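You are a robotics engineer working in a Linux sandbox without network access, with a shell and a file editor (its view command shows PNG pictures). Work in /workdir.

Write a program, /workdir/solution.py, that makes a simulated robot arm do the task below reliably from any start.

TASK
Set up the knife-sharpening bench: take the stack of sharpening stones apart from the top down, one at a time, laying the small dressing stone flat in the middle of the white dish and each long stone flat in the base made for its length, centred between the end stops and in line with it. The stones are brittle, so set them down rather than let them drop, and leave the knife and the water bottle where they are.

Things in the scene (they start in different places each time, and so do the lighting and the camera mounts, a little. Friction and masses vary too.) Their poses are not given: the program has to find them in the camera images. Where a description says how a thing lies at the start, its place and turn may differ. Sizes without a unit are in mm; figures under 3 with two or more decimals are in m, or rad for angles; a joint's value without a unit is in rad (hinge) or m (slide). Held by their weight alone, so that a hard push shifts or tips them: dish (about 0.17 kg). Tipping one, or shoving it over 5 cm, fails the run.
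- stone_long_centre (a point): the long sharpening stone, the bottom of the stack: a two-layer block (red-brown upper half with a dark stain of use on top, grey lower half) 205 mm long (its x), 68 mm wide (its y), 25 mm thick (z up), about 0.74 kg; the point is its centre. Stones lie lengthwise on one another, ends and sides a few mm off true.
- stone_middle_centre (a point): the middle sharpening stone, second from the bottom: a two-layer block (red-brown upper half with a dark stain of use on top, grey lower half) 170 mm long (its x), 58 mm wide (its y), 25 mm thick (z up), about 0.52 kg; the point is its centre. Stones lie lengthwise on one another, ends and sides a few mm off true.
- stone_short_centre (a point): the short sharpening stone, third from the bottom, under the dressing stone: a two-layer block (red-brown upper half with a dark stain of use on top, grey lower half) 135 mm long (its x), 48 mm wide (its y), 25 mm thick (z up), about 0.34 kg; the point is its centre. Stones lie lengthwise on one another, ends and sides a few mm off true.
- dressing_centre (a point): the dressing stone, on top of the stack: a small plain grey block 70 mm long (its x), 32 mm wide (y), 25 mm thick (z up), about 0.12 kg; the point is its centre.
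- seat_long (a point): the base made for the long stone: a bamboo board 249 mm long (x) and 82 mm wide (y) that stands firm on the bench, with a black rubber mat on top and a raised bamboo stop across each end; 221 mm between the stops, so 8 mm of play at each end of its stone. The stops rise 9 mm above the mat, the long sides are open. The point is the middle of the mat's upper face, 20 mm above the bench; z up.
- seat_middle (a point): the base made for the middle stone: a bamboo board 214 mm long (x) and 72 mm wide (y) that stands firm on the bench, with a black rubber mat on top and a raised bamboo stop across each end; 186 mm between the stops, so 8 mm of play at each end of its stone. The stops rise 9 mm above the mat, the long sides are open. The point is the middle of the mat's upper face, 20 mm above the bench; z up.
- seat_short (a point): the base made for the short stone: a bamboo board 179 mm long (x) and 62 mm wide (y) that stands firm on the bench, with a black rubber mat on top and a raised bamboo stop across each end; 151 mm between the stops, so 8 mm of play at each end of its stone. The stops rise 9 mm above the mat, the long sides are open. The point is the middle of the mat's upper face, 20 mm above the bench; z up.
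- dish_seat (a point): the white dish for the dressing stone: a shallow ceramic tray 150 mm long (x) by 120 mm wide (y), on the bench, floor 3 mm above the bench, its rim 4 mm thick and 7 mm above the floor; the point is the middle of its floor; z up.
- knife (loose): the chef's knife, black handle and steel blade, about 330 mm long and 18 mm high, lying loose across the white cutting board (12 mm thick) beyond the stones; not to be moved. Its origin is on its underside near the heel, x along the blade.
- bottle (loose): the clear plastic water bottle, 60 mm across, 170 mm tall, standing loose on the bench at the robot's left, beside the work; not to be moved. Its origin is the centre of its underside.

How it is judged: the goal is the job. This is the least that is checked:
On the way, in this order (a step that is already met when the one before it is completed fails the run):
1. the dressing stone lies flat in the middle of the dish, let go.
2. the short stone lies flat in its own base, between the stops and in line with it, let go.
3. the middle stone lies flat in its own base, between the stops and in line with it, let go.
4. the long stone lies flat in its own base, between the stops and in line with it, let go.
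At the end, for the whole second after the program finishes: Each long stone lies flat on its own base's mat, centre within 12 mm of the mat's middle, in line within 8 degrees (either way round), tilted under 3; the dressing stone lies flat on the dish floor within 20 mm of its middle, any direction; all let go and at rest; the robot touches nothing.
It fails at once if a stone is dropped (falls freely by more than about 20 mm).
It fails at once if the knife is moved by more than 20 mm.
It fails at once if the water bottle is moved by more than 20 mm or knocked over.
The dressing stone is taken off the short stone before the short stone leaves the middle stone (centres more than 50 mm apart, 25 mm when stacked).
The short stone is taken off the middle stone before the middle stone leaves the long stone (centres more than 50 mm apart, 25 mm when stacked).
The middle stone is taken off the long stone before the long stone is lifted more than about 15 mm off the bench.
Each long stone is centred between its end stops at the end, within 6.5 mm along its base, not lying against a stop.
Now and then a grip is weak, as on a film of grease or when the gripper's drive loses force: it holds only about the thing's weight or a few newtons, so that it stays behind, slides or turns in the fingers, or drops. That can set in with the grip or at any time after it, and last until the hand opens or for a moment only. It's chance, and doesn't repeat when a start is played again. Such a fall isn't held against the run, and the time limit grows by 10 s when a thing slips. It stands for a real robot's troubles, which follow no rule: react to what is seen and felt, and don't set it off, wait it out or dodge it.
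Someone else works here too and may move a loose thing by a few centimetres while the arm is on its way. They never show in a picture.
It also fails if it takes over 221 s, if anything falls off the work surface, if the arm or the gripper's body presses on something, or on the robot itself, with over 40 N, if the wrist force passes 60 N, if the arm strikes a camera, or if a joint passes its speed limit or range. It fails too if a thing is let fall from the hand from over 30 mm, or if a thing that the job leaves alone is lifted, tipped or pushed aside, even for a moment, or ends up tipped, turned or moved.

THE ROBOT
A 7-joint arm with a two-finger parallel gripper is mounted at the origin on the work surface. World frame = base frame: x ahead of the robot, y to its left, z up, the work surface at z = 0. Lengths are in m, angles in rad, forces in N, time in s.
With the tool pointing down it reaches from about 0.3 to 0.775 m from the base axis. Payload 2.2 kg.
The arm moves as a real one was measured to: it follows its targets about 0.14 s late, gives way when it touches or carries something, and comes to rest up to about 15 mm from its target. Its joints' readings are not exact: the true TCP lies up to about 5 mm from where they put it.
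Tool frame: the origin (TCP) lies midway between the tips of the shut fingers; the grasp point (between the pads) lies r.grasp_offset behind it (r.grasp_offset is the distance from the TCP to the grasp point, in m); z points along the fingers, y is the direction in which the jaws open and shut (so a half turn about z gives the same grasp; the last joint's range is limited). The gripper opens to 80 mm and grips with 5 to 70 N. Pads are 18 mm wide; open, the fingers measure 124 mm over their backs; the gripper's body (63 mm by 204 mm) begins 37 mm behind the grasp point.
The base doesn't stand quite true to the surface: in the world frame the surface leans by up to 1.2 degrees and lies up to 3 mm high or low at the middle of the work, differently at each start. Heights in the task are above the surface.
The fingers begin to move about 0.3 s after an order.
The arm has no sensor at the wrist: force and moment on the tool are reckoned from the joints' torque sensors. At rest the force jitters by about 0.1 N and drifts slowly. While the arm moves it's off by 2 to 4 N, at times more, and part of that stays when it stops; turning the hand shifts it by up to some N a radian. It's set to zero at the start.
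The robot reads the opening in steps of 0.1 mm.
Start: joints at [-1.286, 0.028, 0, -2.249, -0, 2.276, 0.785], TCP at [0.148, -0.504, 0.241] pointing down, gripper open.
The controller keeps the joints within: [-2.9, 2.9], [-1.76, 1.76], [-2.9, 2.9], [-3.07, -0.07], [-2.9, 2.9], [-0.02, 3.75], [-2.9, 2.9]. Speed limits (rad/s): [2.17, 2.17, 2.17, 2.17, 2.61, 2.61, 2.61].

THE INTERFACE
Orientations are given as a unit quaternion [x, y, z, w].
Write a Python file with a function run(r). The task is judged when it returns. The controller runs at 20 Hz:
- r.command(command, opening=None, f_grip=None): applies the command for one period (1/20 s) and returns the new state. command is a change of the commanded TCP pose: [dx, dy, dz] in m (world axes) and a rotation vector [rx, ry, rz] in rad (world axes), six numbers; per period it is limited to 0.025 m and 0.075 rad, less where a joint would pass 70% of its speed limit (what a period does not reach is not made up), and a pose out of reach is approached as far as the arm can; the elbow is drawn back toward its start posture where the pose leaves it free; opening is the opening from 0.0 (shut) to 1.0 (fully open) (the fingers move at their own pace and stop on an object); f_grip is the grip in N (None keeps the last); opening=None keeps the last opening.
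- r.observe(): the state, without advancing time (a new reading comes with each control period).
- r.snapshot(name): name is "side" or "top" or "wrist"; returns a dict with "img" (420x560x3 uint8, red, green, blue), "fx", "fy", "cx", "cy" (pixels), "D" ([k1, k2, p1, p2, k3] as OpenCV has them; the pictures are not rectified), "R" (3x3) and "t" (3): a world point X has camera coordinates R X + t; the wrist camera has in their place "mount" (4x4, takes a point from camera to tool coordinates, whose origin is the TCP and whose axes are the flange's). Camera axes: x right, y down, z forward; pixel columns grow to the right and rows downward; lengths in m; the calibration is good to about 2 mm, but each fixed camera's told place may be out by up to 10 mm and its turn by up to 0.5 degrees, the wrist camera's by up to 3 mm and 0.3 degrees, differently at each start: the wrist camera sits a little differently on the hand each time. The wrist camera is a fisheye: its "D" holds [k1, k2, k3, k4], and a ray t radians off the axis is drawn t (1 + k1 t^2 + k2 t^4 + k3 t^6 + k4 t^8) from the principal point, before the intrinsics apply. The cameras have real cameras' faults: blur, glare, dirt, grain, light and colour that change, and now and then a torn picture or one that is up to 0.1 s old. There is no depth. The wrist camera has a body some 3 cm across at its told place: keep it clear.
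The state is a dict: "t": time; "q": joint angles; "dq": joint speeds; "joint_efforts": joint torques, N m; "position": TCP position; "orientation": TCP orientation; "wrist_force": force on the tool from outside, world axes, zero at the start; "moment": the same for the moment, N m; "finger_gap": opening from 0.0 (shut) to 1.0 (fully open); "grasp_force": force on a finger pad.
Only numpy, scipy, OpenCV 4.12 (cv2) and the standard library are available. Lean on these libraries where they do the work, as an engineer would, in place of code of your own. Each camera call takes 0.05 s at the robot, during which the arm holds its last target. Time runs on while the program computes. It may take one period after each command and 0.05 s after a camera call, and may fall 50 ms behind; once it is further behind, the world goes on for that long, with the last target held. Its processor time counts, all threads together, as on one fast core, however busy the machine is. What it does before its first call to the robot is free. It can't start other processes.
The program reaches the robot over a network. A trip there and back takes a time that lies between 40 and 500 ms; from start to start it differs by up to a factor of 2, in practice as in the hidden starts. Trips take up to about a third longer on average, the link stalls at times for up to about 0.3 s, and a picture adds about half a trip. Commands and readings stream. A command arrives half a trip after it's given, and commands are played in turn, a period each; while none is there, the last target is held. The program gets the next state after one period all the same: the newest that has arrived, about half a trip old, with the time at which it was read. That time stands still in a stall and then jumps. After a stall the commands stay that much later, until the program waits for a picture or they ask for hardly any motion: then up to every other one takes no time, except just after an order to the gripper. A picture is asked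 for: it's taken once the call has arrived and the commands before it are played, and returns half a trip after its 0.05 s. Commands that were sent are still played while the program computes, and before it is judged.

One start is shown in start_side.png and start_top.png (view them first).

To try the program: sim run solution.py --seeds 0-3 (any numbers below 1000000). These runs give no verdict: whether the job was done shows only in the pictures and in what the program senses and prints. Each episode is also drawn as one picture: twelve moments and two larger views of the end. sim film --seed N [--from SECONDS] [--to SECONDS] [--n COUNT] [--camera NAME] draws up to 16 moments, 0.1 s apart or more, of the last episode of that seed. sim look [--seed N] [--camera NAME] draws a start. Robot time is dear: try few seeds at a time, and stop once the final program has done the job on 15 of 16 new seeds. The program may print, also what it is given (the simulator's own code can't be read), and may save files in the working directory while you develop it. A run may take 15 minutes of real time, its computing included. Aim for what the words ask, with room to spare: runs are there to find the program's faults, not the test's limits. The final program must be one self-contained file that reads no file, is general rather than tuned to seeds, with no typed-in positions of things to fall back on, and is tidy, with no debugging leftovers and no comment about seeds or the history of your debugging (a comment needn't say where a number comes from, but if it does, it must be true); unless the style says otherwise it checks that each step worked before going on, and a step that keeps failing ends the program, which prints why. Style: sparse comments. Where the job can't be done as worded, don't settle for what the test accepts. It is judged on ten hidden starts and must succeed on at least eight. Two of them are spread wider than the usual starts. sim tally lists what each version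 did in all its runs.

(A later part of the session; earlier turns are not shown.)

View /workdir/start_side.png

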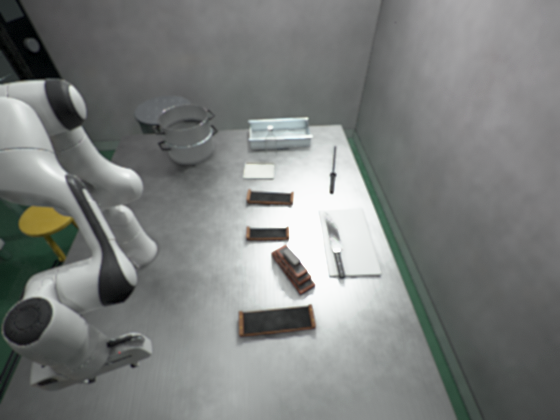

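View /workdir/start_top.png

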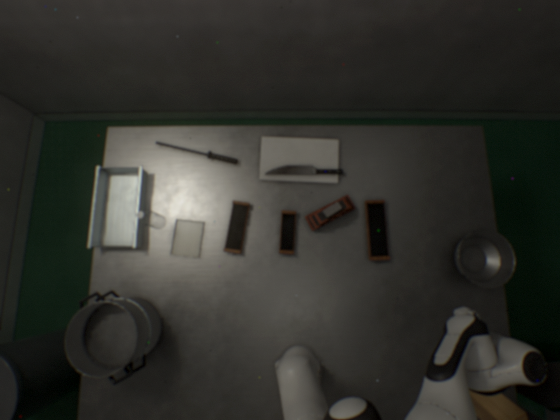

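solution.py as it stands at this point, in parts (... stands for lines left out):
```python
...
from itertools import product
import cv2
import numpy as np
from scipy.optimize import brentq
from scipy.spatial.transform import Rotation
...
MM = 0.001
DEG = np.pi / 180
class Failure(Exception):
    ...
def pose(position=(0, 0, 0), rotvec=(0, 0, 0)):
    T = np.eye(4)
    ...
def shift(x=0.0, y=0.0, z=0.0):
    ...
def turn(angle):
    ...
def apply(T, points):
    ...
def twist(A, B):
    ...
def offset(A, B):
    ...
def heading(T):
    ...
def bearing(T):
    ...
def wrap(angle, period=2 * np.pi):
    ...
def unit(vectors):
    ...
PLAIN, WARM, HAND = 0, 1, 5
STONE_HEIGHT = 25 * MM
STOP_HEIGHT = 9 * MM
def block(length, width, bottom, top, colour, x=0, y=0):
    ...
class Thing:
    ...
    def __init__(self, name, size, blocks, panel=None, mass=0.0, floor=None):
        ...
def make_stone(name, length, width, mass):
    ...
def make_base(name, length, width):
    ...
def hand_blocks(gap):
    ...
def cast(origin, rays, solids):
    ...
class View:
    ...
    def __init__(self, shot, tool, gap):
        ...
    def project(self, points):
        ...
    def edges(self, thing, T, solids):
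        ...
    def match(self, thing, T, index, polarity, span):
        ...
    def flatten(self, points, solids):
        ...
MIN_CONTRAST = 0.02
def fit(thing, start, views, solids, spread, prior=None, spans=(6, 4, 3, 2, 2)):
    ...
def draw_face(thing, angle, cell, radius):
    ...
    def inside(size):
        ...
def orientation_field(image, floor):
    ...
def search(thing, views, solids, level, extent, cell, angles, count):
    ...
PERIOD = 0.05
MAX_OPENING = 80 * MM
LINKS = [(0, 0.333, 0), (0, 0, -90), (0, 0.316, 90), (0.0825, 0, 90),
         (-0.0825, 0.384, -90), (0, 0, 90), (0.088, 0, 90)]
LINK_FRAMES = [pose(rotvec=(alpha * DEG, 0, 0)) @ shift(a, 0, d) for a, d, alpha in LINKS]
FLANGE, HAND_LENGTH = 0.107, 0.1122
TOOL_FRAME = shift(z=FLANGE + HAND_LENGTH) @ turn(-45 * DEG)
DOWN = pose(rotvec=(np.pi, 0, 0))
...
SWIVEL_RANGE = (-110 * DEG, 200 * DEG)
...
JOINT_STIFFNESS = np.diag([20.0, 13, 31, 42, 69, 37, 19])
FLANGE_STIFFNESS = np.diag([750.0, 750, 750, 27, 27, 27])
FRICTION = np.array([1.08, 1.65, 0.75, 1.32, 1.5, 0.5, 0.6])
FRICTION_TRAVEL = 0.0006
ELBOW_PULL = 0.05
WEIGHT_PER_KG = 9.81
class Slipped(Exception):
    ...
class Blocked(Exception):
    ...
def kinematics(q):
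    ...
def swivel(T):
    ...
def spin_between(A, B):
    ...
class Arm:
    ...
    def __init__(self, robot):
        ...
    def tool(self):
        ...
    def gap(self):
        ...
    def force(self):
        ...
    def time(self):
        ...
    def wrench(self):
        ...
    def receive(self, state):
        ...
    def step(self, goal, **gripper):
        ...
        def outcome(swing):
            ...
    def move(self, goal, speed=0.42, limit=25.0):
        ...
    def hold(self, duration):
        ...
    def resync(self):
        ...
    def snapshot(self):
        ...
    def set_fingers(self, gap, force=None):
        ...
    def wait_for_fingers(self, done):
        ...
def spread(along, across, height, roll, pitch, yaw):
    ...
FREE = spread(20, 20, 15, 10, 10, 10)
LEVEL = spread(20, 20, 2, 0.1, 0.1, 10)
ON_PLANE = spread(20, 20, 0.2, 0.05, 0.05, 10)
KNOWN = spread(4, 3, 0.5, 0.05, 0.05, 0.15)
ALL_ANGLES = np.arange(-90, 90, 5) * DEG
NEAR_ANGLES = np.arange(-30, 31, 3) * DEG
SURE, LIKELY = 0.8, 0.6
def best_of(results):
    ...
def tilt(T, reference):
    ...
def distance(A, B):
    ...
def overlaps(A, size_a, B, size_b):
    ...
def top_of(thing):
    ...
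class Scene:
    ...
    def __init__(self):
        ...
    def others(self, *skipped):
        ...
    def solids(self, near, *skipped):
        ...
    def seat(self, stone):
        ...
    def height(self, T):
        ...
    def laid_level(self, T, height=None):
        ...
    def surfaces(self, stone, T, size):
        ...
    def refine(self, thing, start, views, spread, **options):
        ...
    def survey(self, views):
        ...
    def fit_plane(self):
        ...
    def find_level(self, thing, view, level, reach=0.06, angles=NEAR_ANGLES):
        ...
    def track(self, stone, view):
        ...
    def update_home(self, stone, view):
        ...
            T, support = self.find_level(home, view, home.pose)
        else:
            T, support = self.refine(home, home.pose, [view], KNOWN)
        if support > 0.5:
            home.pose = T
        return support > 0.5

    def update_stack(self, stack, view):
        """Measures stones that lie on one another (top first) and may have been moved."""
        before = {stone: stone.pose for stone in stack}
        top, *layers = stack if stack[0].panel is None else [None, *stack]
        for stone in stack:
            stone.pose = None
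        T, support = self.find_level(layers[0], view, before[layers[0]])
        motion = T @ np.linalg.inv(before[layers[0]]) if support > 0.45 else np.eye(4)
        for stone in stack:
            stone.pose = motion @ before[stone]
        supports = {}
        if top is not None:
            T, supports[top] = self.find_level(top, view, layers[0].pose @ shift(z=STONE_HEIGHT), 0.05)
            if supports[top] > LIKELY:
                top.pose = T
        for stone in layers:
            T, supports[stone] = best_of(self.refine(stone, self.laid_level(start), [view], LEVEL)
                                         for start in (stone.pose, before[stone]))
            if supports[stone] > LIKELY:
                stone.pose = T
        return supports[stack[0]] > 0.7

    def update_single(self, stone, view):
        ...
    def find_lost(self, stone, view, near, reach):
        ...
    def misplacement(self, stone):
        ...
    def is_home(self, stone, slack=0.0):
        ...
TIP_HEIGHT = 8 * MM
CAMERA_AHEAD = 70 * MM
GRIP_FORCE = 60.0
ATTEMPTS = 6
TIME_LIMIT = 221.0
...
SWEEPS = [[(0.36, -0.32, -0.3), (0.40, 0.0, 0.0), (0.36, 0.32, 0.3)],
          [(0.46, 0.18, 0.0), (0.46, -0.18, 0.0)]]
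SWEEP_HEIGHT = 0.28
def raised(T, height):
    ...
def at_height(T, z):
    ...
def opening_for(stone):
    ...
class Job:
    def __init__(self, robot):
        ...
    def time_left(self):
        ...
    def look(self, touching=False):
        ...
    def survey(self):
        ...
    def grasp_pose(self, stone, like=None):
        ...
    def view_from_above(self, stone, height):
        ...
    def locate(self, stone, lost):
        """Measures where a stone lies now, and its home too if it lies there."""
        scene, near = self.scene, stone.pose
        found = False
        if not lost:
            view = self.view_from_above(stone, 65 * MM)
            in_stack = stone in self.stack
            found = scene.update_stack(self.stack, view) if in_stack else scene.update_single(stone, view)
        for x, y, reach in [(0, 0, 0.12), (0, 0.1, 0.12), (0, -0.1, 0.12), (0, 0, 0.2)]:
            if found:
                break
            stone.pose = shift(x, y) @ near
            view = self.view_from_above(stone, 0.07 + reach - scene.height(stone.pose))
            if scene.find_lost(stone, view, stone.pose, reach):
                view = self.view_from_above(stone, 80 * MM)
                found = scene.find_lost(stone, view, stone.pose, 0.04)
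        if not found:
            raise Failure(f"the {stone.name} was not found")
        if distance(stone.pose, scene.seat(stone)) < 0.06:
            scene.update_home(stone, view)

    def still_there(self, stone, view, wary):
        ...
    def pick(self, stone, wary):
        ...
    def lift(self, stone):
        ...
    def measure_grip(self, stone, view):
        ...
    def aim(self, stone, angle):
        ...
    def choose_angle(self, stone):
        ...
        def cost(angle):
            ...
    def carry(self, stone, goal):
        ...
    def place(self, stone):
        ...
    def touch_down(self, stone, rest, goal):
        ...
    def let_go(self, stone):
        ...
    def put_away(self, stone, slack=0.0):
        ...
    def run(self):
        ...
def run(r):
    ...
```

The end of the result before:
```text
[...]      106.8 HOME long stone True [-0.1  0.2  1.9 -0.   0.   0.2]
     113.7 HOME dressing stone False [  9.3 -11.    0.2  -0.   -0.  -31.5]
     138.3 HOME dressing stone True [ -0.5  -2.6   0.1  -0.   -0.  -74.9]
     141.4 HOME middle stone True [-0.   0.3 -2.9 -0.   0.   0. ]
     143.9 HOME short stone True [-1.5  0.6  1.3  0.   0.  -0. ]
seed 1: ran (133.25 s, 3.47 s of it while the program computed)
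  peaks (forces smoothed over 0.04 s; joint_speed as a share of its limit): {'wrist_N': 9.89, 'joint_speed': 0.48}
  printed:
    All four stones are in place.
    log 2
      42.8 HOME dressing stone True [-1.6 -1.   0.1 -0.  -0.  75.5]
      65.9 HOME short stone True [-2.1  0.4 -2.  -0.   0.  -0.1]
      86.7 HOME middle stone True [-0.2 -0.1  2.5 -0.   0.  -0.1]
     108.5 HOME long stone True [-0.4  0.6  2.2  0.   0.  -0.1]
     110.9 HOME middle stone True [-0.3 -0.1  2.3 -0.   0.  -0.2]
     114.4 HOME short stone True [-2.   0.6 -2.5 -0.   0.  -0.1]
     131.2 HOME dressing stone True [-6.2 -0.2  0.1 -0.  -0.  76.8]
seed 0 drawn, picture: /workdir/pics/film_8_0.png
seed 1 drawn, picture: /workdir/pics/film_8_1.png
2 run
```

```bash
cd /workdir; grep -v "update_stack" data/run3.txt | cut -c1-200 | sed -n 12,125p; echo; tail -32 data/run2.txt | cut -c1-170
```

View /workdir/pics/film_8_0.png

```text
   long base[ 520.8 -151.5   -3.3    0.6    0.6    6.5]
  11.2 LOOK 3 view_from_above tool [344.1 274.2 152.8  -0.    0.3  38.5] err [-0.5 -0.6 -1.4 -0.2  0.2 -0.4] F [-5.8 -4.9 -0.7] bias [ 2.6  0.5 -3.3] gap 80.0 gf 0
  11.2     find short stone [401.1 314.9  59.7   0.8   0.1  39.2] 0.72
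  11.2     find dressing stone [391.5 306.3  84.7   0.8   0.1  41. ] 0.73
  11.2 HOME dressing stone False [-124.9  606.    75.5    0.    -0.    42.3]
  13.5 LOOK 4 pick tool [391.9 305.5 116.6   0.5   0.2  40.7] err [ 0.1 -0.5 -1.1 -0.3 -0.1 -0.3] F [-6.5 -5.7 -0.1] bias [ 3.   0.3 -4. ] gap 62.0 gf 0
  13.5     fit track dressing stone [391.5 305.6  84.8   0.8   0.1  41.1] d [-0.4 -0.6  0.   0.  -0.   0.1] 0.37
  13.5     fit track short stone [403.9 316.   54.9   0.8   0.2  38.8] d [ 0.9 -0.7  0.2 -0.   0.  -0. ] 0.92
  16.5 LOOK 5 view_from_above tool [338.8 260.4 159.5   0.2  -0.   40.9] err [ 0.   0.1  1.8  0.1  0.1 -0. ] F [-5.6 -4.6 -0.5] bias [ 2.   0.6 -4.2] gap 62.0 gf 0
  16.5     find short stone [399.6 313.5  62.8   0.8   0.2  38.8] 0.74
  16.5     find dressing stone [390.5 304.5  87.8   0.8   0.1  41.9] 0.70
  16.5 HOME dressing stone False [-125.9  604.2   78.6   -0.     0.    43.2]
  18.8 LOOK 6 pick tool [391.2 304.7 118.    0.9   0.2  41.8] err [ 0.3  0.6 -2.8  0.   0.1 -0.1] F [-5.8 -5.8  0.3] bias [ 2.2  0.4 -2.6] gap 62.0 gf 0
  18.8     fit track dressing stone [390.7 304.3  87.7   0.8   0.1  42.5] d [ 0.  -0.2 -0.  -0.   0.   0.6] 0.49
  18.8     fit track short stone [403.9 316.   54.6   0.8   0.1  38.9] d [ 1.1 -0.5  0.2 -0.  -0.   0. ] 0.90
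  20.6 LOOK 7 pick tool [390.1 304.   96.5   0.8   0.1  41.9] err [-0.5 -0.4  0.8 -0.  -0.  -0. ] F [-5.1 -4.7  0. ] bias [ 2.7  1.  -4.8] gap 62.0 gf 0
  23.2 LOOK 8 lift tool [390.3 304.  117.5   0.7   0.1  42. ] err [-0.3 -0.4  1.7 -0.1 -0.1  0.1] F [-5.  -5.  -1.9] bias [ 2.7  1.  -4.8] gap 31.1 gf 60
  23.2   grip True [ 0.6 -0.  -8.8 -0.   0.  -0. ] to seat [-126.   604.4   99.5   -0.1   -0.    43.3]
  26.9 LOOK 9 place tool [ 497.9 -297.7  114.1    0.6    1.8  -31. ] err [-3.5  3.7 -3.4  0.9  0.6  0.3] F [-3.8 -1.3 -1.7] bias [ 2.4  0.9 -3.4] gap 30.8 gf 60
  26.9   grip True [ 0.6 -0.  -8.8 -0.   0.  -0. ] to seat [ -4.8   4.7 102.9   0.7   0.8 -29.7]
  26.9     find dish [ 503.8 -304.5   -0.8    0.5    0.6   -1.2] 0.81
  29.4 LOOK 10 place tool [ 499.9 -302.4   49.6    0.3    1.   -31.2] err [-3.5  1.9 -1.4  0.2  0.1  0. ] F [-3.6 -0.6 -1.7] bias [ 6.4 -1.9 -5.5] gap 30.8 gf 60
  29.4   grip True [ 0.6 -0.  -8.8 -0.   0.  -0. ] to seat [ -4.    2.2  38.6   0.2   0.1 -30. ]
  29.4     find dish [ 503.7 -309.8   -0.9    0.5    0.6   -1. ] 0.83
  31.4 LOOK 11 place tool [ 500.2 -307.9   27.7    0.1    0.8  -31. ] err [-3.2  1.7  1.8 -0.  -0.   0. ] F [-3.5 -0.3 -0.2] bias [ 5.5 -1.9 -6.2] gap 30.8 gf 60
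  31.4   grip True [ 0.6 -0.  -8.8 -0.   0.  -0. ] to seat [ -3.4   1.8  16.7  -0.   -0.  -30. ]
  31.4     find dish [ 504.1 -305.9   -0.9    0.5    0.6   -2.2] 0.52
  33.6 LOOK 12 touch_down tool [ 503.5 -306.9   23.6    0.2   -0.   -32.3] err [-0.3 -1.3 16.7 -0.4 -0.7 -0.1] F [-6.6  1.2  8.7] bias [ 4.1 -1.2 -5.9] gap 30.8 gf 60
  38.4 LOOK 13 view_from_above tool [ 443.9 -269.    98.4    0.1   -0.1  -32.3] err [-0.8  0.8  3.3  0.  -0.2  0. ] F [-2.7 -0.6 -0.8] bias [ 4.1 -1.2 -5.9] gap 62.0 gf 0
  38.4     find dressing stone [ 514.1 -314.9    1.9    0.1    0.8  -32.4] 0.85
  38.4     find dish [ 505.3 -308.4   -1.2    0.5    0.6   -0.8] 0.95
  38.4 HOME dressing stone True [  8.9  -6.3   0.2  -0.    0.  -31.6]
  42.0 LOOK 14 view_from_above tool [346.6 270.3 125.9  -0.1   0.8  38.6] err [-2.9 -1.7 -1.7 -0.6  0.6 -0.2] F [-5.5 -4.9 -0.9] bias [ 2.6 -0.4 -3.5] gap 62.0 gf 0
  42.0     find short stone [402.5 316.1  54.7   0.8   0.2  38.8] 0.93
  42.0 HOME short stone False [-148.2   71.8   26.6   -0.     0.    46.4]
  44.4 LOOK 15 pick tool [402.5 315.3  85.2   0.5   0.9  38.9] err [-0.5 -0.7 -2.  -0.7  0.4  0. ] F [-6.  -5.6 -0.8] bias [ 0.8 -0.7 -5.1] gap 78.0 gf 0
  44.4     fit track short stone [403.9 316.   54.8   0.8   0.2  38.6] d [ 0.9 -1.   0.6 -0.   0.  -0.2] 1.00
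  46.1 LOOK 16 pick tool [403.5 315.6  61.1   0.7   0.4  38.5] err [-0.5 -0.4 -1.7 -0.2  0.1 -0.1] F [-5.9 -4.6  0.2] bias [ 1.5  0.6 -4.1] gap 78.0 gf 0
  46.1     fit track short stone [404.1 316.1  54.5   0.8   0.2  38.5] d [ 0.2  0.  -0.4 -0.   0.  -0.1] 1.00
  48.8 LOOK 17 lift tool [403.5 315.5  82.3   0.8   0.5  38.5] err [-0.5 -0.4 -0.5 -0.2  0.2 -0.1] F [-5.1 -4.3 -3.5] bias [ 1.5  0.6 -4.1] gap 47.3 gf 60
  48.8     fit measure_grip short stone [404.6 314.9  76.4   0.8   1.   38.5] d [-0.4 -1.2  0.4 -0.   0.8 -0. ] 1.00
  48.8     fit measure_grip short stone [405.  315.2  76.    0.8   0.3  38.5] d [ 0.5 -0.  -0.4 -0.   0.  -0. ] 1.00
  48.8   grip True [ 1.  -1.2 -6.3 -0.  -0.2 -0. ] to seat [-146.    71.3   48.4   -0.1    0.1   46.1]
  51.3 LOOK 18 place tool [536.1 227.4  80.9   0.8   1.6  -7.4] err [-2.9  0.4 -1.4  0.4  0.7  0.2] F [-5.8 -1.5 -3.4] bias [ 1.8  1.  -4.1] gap 47.3 gf 60
  51.3     fit measure_grip short stone [536.6 226.1  75.    0.8   2.   -7.4] d [-0.1 -0.1  0.4 -0.   0.6  0. ] 1.00
  51.3     fit measure_grip short stone [536.9 226.1  74.7   0.8   1.4  -7.4] d [ 0.4  0.  -0.3 -0.   0.  -0. ] 1.00
  51.3   grip True [ 1.2 -1.3 -6.2 -0.  -0.2 -0. ] to seat [-3.4  0.4 49.4  0.3  0.7  0.2]
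  53.1 LOOK 19 place tool [537.4 229.6  48.4   1.3   1.5  -7.6] err [-1.4  2.5 -1.1  0.9  0.5 -0.1] F [-4.6 -1.5 -2.9] bias [ 1.1  0.1 -4.5] gap 47.3 gf 60
  53.1     fit measure_grip short stone [537.7 228.4  42.6   1.3   2.4  -7.6] d [-0.6  0.   0.4 -0.   1.1  0.1] 1.00
  53.1     fit measure_grip short stone [538.3 228.4  42.1   1.3   1.3  -7.6] d [ 0.6 -0.  -0.4 -0.   0.   0. ] 1.00
  53.1   grip True [ 1.2 -1.3 -6.2 -0.  -0.2  0.1] to seat [-2.   2.6 16.8  0.8  0.6 -0. ]
  53.1     fit update_home short base [542.4 225.5   5.    0.4   0.7  -7.6] d [ 2.9  0.  -0.3  0.   0.  -0. ] 0.67
  54.5 LOOK 20 place tool [541.1 226.8  49.7   0.6   0.9  -7.6] err [-0.6  0.2  0.5  0.1 -0.   0.1] F [-5.3 -0.5 -2.3] bias [ 1.4 -0.  -5.1] gap 47.3 gf 60
  54.5     fit measure_grip short stone [541.4 225.6  43.8   0.6   1.7  -7.5] d [-0.6 -0.   0.3 -0.   1.   0.1] 1.00
  54.5     fit measure_grip short stone [542.1 225.4  43.4   0.6   0.7  -7.4] d [ 0.6 -0.  -0.4 -0.  -0.   0. ] 1.00
  54.5   grip True [ 1.2 -1.3 -6.3 -0.  -0.2  0.2] to seat [-0.8  0.2 18.4  0.1 -0.   0.2]
  54.5     fit update_home short base [542.5 225.3   4.8   0.4   0.7  -7.7] d [ 0.2 -0.2 -0.1  0.  -0.  -0. ] 0.71
  56.1 LOOK 21 place tool [541.2 226.5  37.7   0.4   1.   -7.8] err [-0.6 -0.1 -0.5 -0.   0.1  0. ] F [-5.1 -2.2 -3. ] bias [ 1.  -0.2 -5.1] gap 47.3 gf 60
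  56.1     fit measure_grip short stone [541.5 225.2  31.8   0.4   1.8  -7.6] d [-0.6 -0.   0.5 -0.   1.   0. ] 1.00
  56.1     fit measure_grip short stone [542.1 225.1  31.3   0.4   0.8  -7.6] d [ 0.6  0.  -0.5 -0.   0.  -0. ] 1.00
  56.1   grip True [ 1.2 -1.3 -6.3 -0.  -0.2  0.2] to seat [-0.7 -0.1  6.5 -0.   0.1  0. ]
  56.1     fit update_home short base [542.6 225.6   4.6   0.4   0.7  -7.7] d [ 0.   0.2 -0.2  0.  -0.  -0. ] 0.72
  57.6 LOOK 22 touch_down tool [541.5 226.6  29.7   0.5   0.9  -7.9] err [-0.4 -0.2  2.7  0.  -0.1  0. ] F [-6.5 -1.8  0.7] bias [ 1.1 -0.1 -5. ] gap 47.3 gf 60
  61.8 LOOK 23 view_from_above tool [474.9 235.9 100.1  -0.1  -0.2  -7.6] err [ 1.7  0.2  2.5 -0.1 -0.2  0. ] F [-5.2 -0.6 -1.1] bias [ 1.1 -0.1 -5. ] gap 78.0 gf 0
  61.8     fit track short stone [541.4 225.4  23.2   0.4   0.7  -7.7] d [-1.   0.1 -1.5  0.  -0.  -0. ] 0.99
  61.8     fit update_home short base [542.  224.8   2.9   0.4   0.7  -7.6] d [-0.4 -0.8 -1.8 -0.  -0.   0.1] 0.73
  61.8 HOME short stone True [-0.9  0.6  0.3  0.  -0.  -0.1]
  64.1 LOOK 24 view_from_above tool [350.6 280.6 102.9  -0.1   0.   37.3] err [ 0.5 -0.3  0.4 -0.1 -0.  -0.3] F [-5.1 -5.  -0.4] bias [ 2.3  0.6 -3.1] gap 78.0 gf 0
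  64.1     find middle stone [407.  322.1  29.5   0.8   0.2  37.5] 0.87
  64.1 HOME middle stone False [-203.1  268.9    1.    -0.     0.    49.4]
  66.5 LOOK 25 pick tool [407.3 321.9  60.2   0.5   0.2  37.5] err [ 0.7 -0.9 -2.3 -0.3 -0.2 -0. ] F [-4.9 -5.4 -0.4] bias [ 2.4  1.1 -2.8] gap 80.0 gf 0
  66.5     fit track middle stone [408.  322.6  29.9   0.8   0.2  37.6] d [ 1.1 -0.2  0.5 -0.   0.   0.1] 0.99
  68.3 LOOK 26 pick tool [407.2 322.6  38.1   0.5   0.2  37.7] err [-0.2 -0.9  0.2 -0.2 -0.1  0.1] F [-6.  -5.   0.7] bias [ 2.3  1.3 -4.9] gap 80.0 gf 0
  68.3     fit track middle stone [408.1 322.9  29.8   0.8   0.2  37.5] d [ 0.2  0.1 -0.1 -0.   0.  -0.1] 1.00
  70.8 LOOK 27 lift tool [406.  321.8  56.6   0.6   0.5  37.7] err [-1.3 -1.7 -1.3 -0.4  0.1  0.1] F [-5.3 -4.7 -4.9] bias [ 2.3  1.3 -4.9] gap 57.2 gf 60
  70.8     fit measure_grip middle stone [407.3 321.1  48.8   0.6   1.2  37.6] d [-0.3 -0.2  0.5 -0.   0.6 -0.1] 1.00
  70.8     fit measure_grip middle stone [407.5 321.3  48.3   0.5   0.5  37.6] d [ 0.3  0.  -0.5 -0.   0.  -0. ] 1.00
  70.8   grip True [ 0.9 -1.4 -8.3 -0.  -0.  -0.1] to seat [-202.8  268.3   19.9   -0.4    0.2   49.4]
  74.4 LOOK 28 place tool [545.1  21.1  74.    1.    1.9 -11.6] err [-4.8  2.4 -2.5  0.8  1.   0.2] F [-5.5 -1.9 -5.6] bias [ 1.5  0.9 -5.5] gap 57.2 gf 60
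  74.4     fit measure_grip middle stone [545.5  19.7  66.1   1.    2.2 -11.6] d [-0.  -0.1  0.4 -0.   0.3  0.1] 0.98
  74.4     fit measure_grip middle stone [545.6  19.7  65.9   1.    1.9 -11.6] d [ 0.1 -0.  -0.3 -0.   0.   0. ] 0.98
  74.4   grip True [ 1.  -1.4 -8.1 -0.  -0.  -0. ] to seat [-5.8  1.6 41.7  0.6  1.2  0.3]
  76.1 LOOK 29 place tool [548.8  19.4  46.1   0.7   1.6 -11.9] err [-1.   0.6 -4.   0.4  0.8 -0.1] F [-4.9 -1.4 -4.3] bias [-3.6  0.6 -5.2] gap 57.2 gf 60
  76.1     fit measure_grip middle stone [549.2  17.9  38.3   0.6   2.  -12. ] d [-0.1 -0.   0.3 -0.   0.4  0. ] 0.99
  76.1     fit measure_grip middle stone [549.4  17.9  38.    0.6   1.6 -12. ] d [ 0.2  0.  -0.4 -0.   0.  -0. ] 1.00
  76.1   grip True [ 1.  -1.4 -8.1 -0.  -0.  -0. ] to seat [-1.4  0.5 13.9  0.2  0.9 -0.1]
  76.1     fit update_home middle base [550.4  17.9   4.2   0.4   0.7 -11.8] d [ 0.   0.5  0.2 -0.  -0.   0. ] 0.64
  77.5 LOOK 30 place tool [550.3  19.4  39.4   0.4   0.9 -11.8] err [0.3 0.1 0.  0.  0.1 0. ] F [-5.  -1.1 -5.3] bias [-0.3  0.1 -6.4] gap 57.2 gf 60
  77.5     fit measure_grip middle stone [550.7  17.9  31.5   0.4   1.3 -11.8] d [-0.2 -0.   0.3 -0.   0.4  0. ] 1.00
  77.5     fit measure_grip middle stone [550.9  17.9  31.1   0.4   0.8 -11.8] d [ 0.2  0.  -0.4 -0.   0.  -0. ] 1.00
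  77.5   grip True [ 1.  -1.4 -8.2 -0.  -0.  -0. ] to seat [0.1 0.2 6.9 0.  0.1 0. ]
  77.5     fit update_home middle base [550.1  18.2   4.4   0.4   0.7 -11.9] d [-0.4  0.2  0.2  0.  -0.  -0. ] 0.63
  78.9 LOOK 31 touch_down tool [549.3  19.5  29.7   0.4   0.7 -11.8] err [-0.3 -0.1  1.  -0.   0.   0. ] F [-7.8 -1.2 -0.1] bias [ 0.5  0.1 -6.3] gap 57.2 gf 60
  80.5 LOOK 32 touch_down tool [549.3  19.5  29.6   0.5   0.8 -11.8] err [-0.4 -0.1  4.9  0.   0.   0. ] F [-9.7 -1.6  4.1] bias [ 0.5  0.1 -6.3] gap 57.2 gf 60
  84.6 LOOK 33 view_from_above tool [484.   32.5 101.6  -0.1  -0.3 -11.8] err [ 2.2 -1.   4.2 -0.1 -0.3  0. ] F [-3.6 -1.  -0.7] bias [ 0.5  0.1 -6.3] gap 80.0 gf 0
  84.6     fit track middle stone [548.7  18.6  21.    0.4   0.7 -12. ] d [-1.3  0.4 -3.5 -0.   0.  -0.1] 0.99
  84.6     fit update_home middle base [548.4  18.4   3.8   0.4   0.7 -11.9] d [-1.7 -0.2 -0.7 -0.   0.  -0. ] 0.60
  84.6 HOME middle stone True [ 0.   0.4 -2.8 -0.   0.  -0.1]
  87.3 LOOK 34 view_from_above tool [352.2 281.8  75.   -0.3   0.2  37.9] err [ 0.  -1.2 -1.  -0.4 -0.  -0.2] F [-5.8 -4.5 -0.8] bias [ 1.9  0.2 -3. ] gap 80.0 gf 0
  87.3     find long stone [407.9 324.8   3.8   0.8   0.2  38.5] 1.00
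  87.3 HOME long stone False [-58.7 486.  -18.5  -0.    0.   32.1]
  89.7 LOOK 35 pick tool [407.4 325.4  35.3   0.5   0.3  38.6] err [-0.  -0.2 -1.5 -0.3 -0.1  0.1] F [-5.5 -4.8 -0.8] bias [ 1.1 -0.  -4.2] gap 80.0 gf 0
  89.7     fit track long stone [408.8 325.    4.3   0.8   0.2  38.6] d [ 0.9 -0.4  0.4 -0.   0.   0. ] 1.00
  91.5 LOOK 36 pick tool [407.5 325.7  11.4   0.8   0.5  38.6] err [-0.5 -0.3 -0.9 -0.2  0.2  0. ] F [-6.3 -4.9  0.4] bias [ 0.8  0.4 -4.6] gap 80.0 gf 0
  91.5     fit track long stone [409.1 325.1   4.4   0.8   0.2  38.6] d [ 0.3 -0.1  0.1 -0.   0.   0. ] 1.00
  94.2 LOOK 37 lift tool [406.6 324.8  30.3   0.7   0.8  38.6] err [-1.5 -1.3 -2.  -0.4  0.4 -0. ] F [-5.4 -5.  -6.2] bias [ 0.8  0.4 -4.6] gap 67.2 gf 60
  94.2     fit measure_grip long stone [408.  324.2  23.9   0.7   1.2  38.6] d [-0.1 -0.   0.5 -0.   0.6  0. ] 1.00
  94.2     fit measure_grip long stone [408.1 324.3  23.3   0.7   0.5  38.6] d [ 0.1 -0.  -0.6 -0.   0.   0. ] 1.00
  94.2   grip True [ 1.  -1.4 -6.9 -0.  -0.3  0. ] to seat [-58.7 485.7   1.   -0.2   0.4  32.2]
  98.4 LOOK 38 place tool [ 514.6 -145.8   72.6    1.8    2.1    6.9] err [-5.4  4.6 -2.9  1.   1.4  0.5] F [-5.  -2.4 -6.2] bias [ 0.   0.  -6.7] gap 67.2 gf 60
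  98.4     fit measure_grip long stone [ 515.4 -146.8   66.1    1.8    2.1    6.9] d [-0.1  0.2  0.5  0.   0.2 -0.1] 0.98
  98.4     fit measure_grip long stone [ 515.4 -146.8   65.9    1.8    1.9    6.9] d [ 0.   0.  -0.2 -0.   0.  -0. ] 0.98
  98.4   grip True [ 0.9 -1.2 -6.7 -0.  -0.3 -0.1] to seat [-5.5  6.  49.1  1.1  1.3  0.4]
 100.2 LOOK 39 place tool [ 520.4 -150.4   35.6    1.     1.1    6.8] err [ 0.4  0.2 -5.8  0.4  0.4  0.3] F [-5.6 -2.6 -7. ] bias [-3.6  2.5 -2.9] gap 67.1 gf 60

 102.8     fit measure_grip long stone [ 533.2 -312.1   22.3    0.5    1.1   -1.5] d [ 0.2 -0.1 -1.1 -0.   0.   0. ] 1.00
 102.8   grip True [ 1.3  1.7 -7.5 -0.  -0.3  0.3] to seat [-0.7  0.9  6.2  0.1  0.   0. ]
 102.8     fit update_home long base [ 533.6 -312.9   -4.1    0.3    1.    -1.6] d [ 0.2 -0.1 -0.3 -0.   0.  -0. ] 1.00
 104.3 LOOK 43 touch_down tool [ 532.4 -314.2   25.8    0.3    1.3   -1.9] err [-0.3  0.6  6.4 -0.1 -0.   0. ] F [-3.5  6.4  1.3] bias [-0.8  1.8 -7.2] gap 67.2 gf 60
 108.5 LOOK 44 view_from_above tool [ 467.2 -314.6   94.7   -0.3   -0.5   -1.7] err [ 3.6 -2.3  5.8 -0.4 -0.5 -0.2] F [0.9 3.8 0.4] bias [-0.8  1.8 -7.2] gap 80.0 gf 0
 108.5     fit track long stone [ 532.  -311.2   18.5    0.3    1.    -1.6] d [-1.7  1.2  2.6 -0.   0.  -0.1] 1.00
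 108.5     fit update_home long base [ 532.  -311.7   -3.7    0.3    1.    -1.6] d [-1.6  1.2  0.4 -0.   0.   0. ] 0.97
 108.5 HOME long stone True [-0.4  0.6  2.2  0.   0.  -0.1]
 110.9 LOOK 45 view_from_above tool [ 410.  -495.3   93.    -0.4   -0.     1.2] err [-0.5 -1.2  0.2 -0.4 -0.  -0.2] F [1.9 4.9 0.6] bias [ 1.4  0.4 -3.4] gap 80.0 gf 0
 110.9     fit track middle stone [ 480.3 -490.3   19.7    0.4    1.     1.4] d [ 0.   0.1 -0.1 -0.   0.   0. ] 1.00
 110.9     fit update_home middle base [ 480.2 -490.1   -2.6    0.4    1.     1.6] d [ 0.2  0.1  0.1 -0.   0.   0. ] 0.96
 110.9 HOME middle stone True [-0.3 -0.1  2.3 -0.   0.  -0.2]
 114.4 LOOK 46 view_from_above tool [439.9  75.7  91.9  -0.3   0.3  -0.7] err [-0.6 -1.6 -0.7 -0.2  0.3 -0. ] F [1.3 3.7 1.2] bias [ 0.9  0.7 -3.6] gap 80.0 gf 0
 114.4     fit track short stone [510.5  78.5  19.1   0.4   1.   -0.7] d [ 0.2  0.2 -0.5 -0.   0.   0. ] 1.00
 114.4     fit update_home short base [509.8  78.1   1.1   0.4   1.   -0.6] d [-2.4  0.  -0.5 -0.   0.   0.1] 0.41
 114.4 HOME short stone True [-2.   0.6 -2.5 -0.   0.  -0.1]
 117.1 LOOK 47 view_from_above tool [483.6 261.   75.7  -0.2   0.3  70.3] err [ 0.7 -0.4 -2.4 -0.3 -0.1 -0.1] F [-0.5  7.3 -0. ] bias [ 0.8 -0.  -3.1] gap 80.0 gf 0
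 117.1     find dressing stone [504.7 327.1   5.    1.1  -0.   70. ] 0.73
 119.2 LOOK 48 view_from_above tool [483.7 261.9 201.1   0.2  -0.1  70.2] err [ 0.9  0.5  0.9  0.2  0.2 -0.1] F [-1.9  6.9  0.1] bias [ 0.9  0.6 -4.5] gap 80.0 gf 0
 119.2     loose dressing stone True [503.4 327.6   5.1   1.1  -0.   70.7]
 121.5 LOOK 49 view_from_above tool [480.7 259.9  90.5  -0.    0.1  70.9] err [-1.4 -1.  -2.5 -0.1  0.   0.3] F [-1.4  6.4  0.5] bias [ 2.3  0.7 -3.4] gap 80.0 gf 0
 121.5     loose dressing stone False [503.4 327.6   5.1   1.1  -0.   70.7]
 124.0 LOOK 50 view_from_above tool [481.6 360.8 204.4  -0.   -0.2  70.6] err [-1.3 -0.6  3.4  0.2 -0.1  0.2] F [-1.3  6.  -0.3] bias [ 3.1  1.3 -5.5] gap 80.0 gf 0
 124.0     loose dressing stone True [504.4 327.7   5.    1.1  -0.   71.4]
 126.3 LOOK 51 view_from_above tool [484.3 261.7  91.8   0.1   0.   71.5] err [ 0.4  0.9 -1.2  0.   0.1  0.1] F [-1.3  6.   0.7] bias [ 1.3  0.  -3.3] gap 80.0 gf 0
 126.3     loose dressing stone False [504.4 327.7   5.    1.1  -0.   71.4]
 128.8 LOOK 52 view_from_above tool [481.8 161.2 201.5   0.1  -0.1  70.4] err [-1.  -0.2  1.9  0.1  0.1 -0. ] F [-0.9  6.4 -0.5] bias [ 2.4  0.9 -4.1] gap 80.0 gf 0
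 128.8     loose dressing stone True [502.3 324.4   5.1   1.1   0.   69.1]
 131.2 LOOK 53 view_from_above tool [479.5 259.2  90.4   0.1  -0.1  69.4] err [ 0.3  0.9 -2.7  0.1  0.   0.3] F [-1.9  6.2 -0.8] bias [ 1.8  0.5 -2.6] gap 80.0 gf 0
 131.2     loose dressing stone True [504.5 327.8   5.    1.1  -0.   69.9]
 131.2     find dish [510.6 327.2   1.8   0.3   1.1  -6.8] 0.57
 131.2 HOME dressing stone True [-6.2 -0.2  0.1 -0.  -0.  76.8]
```

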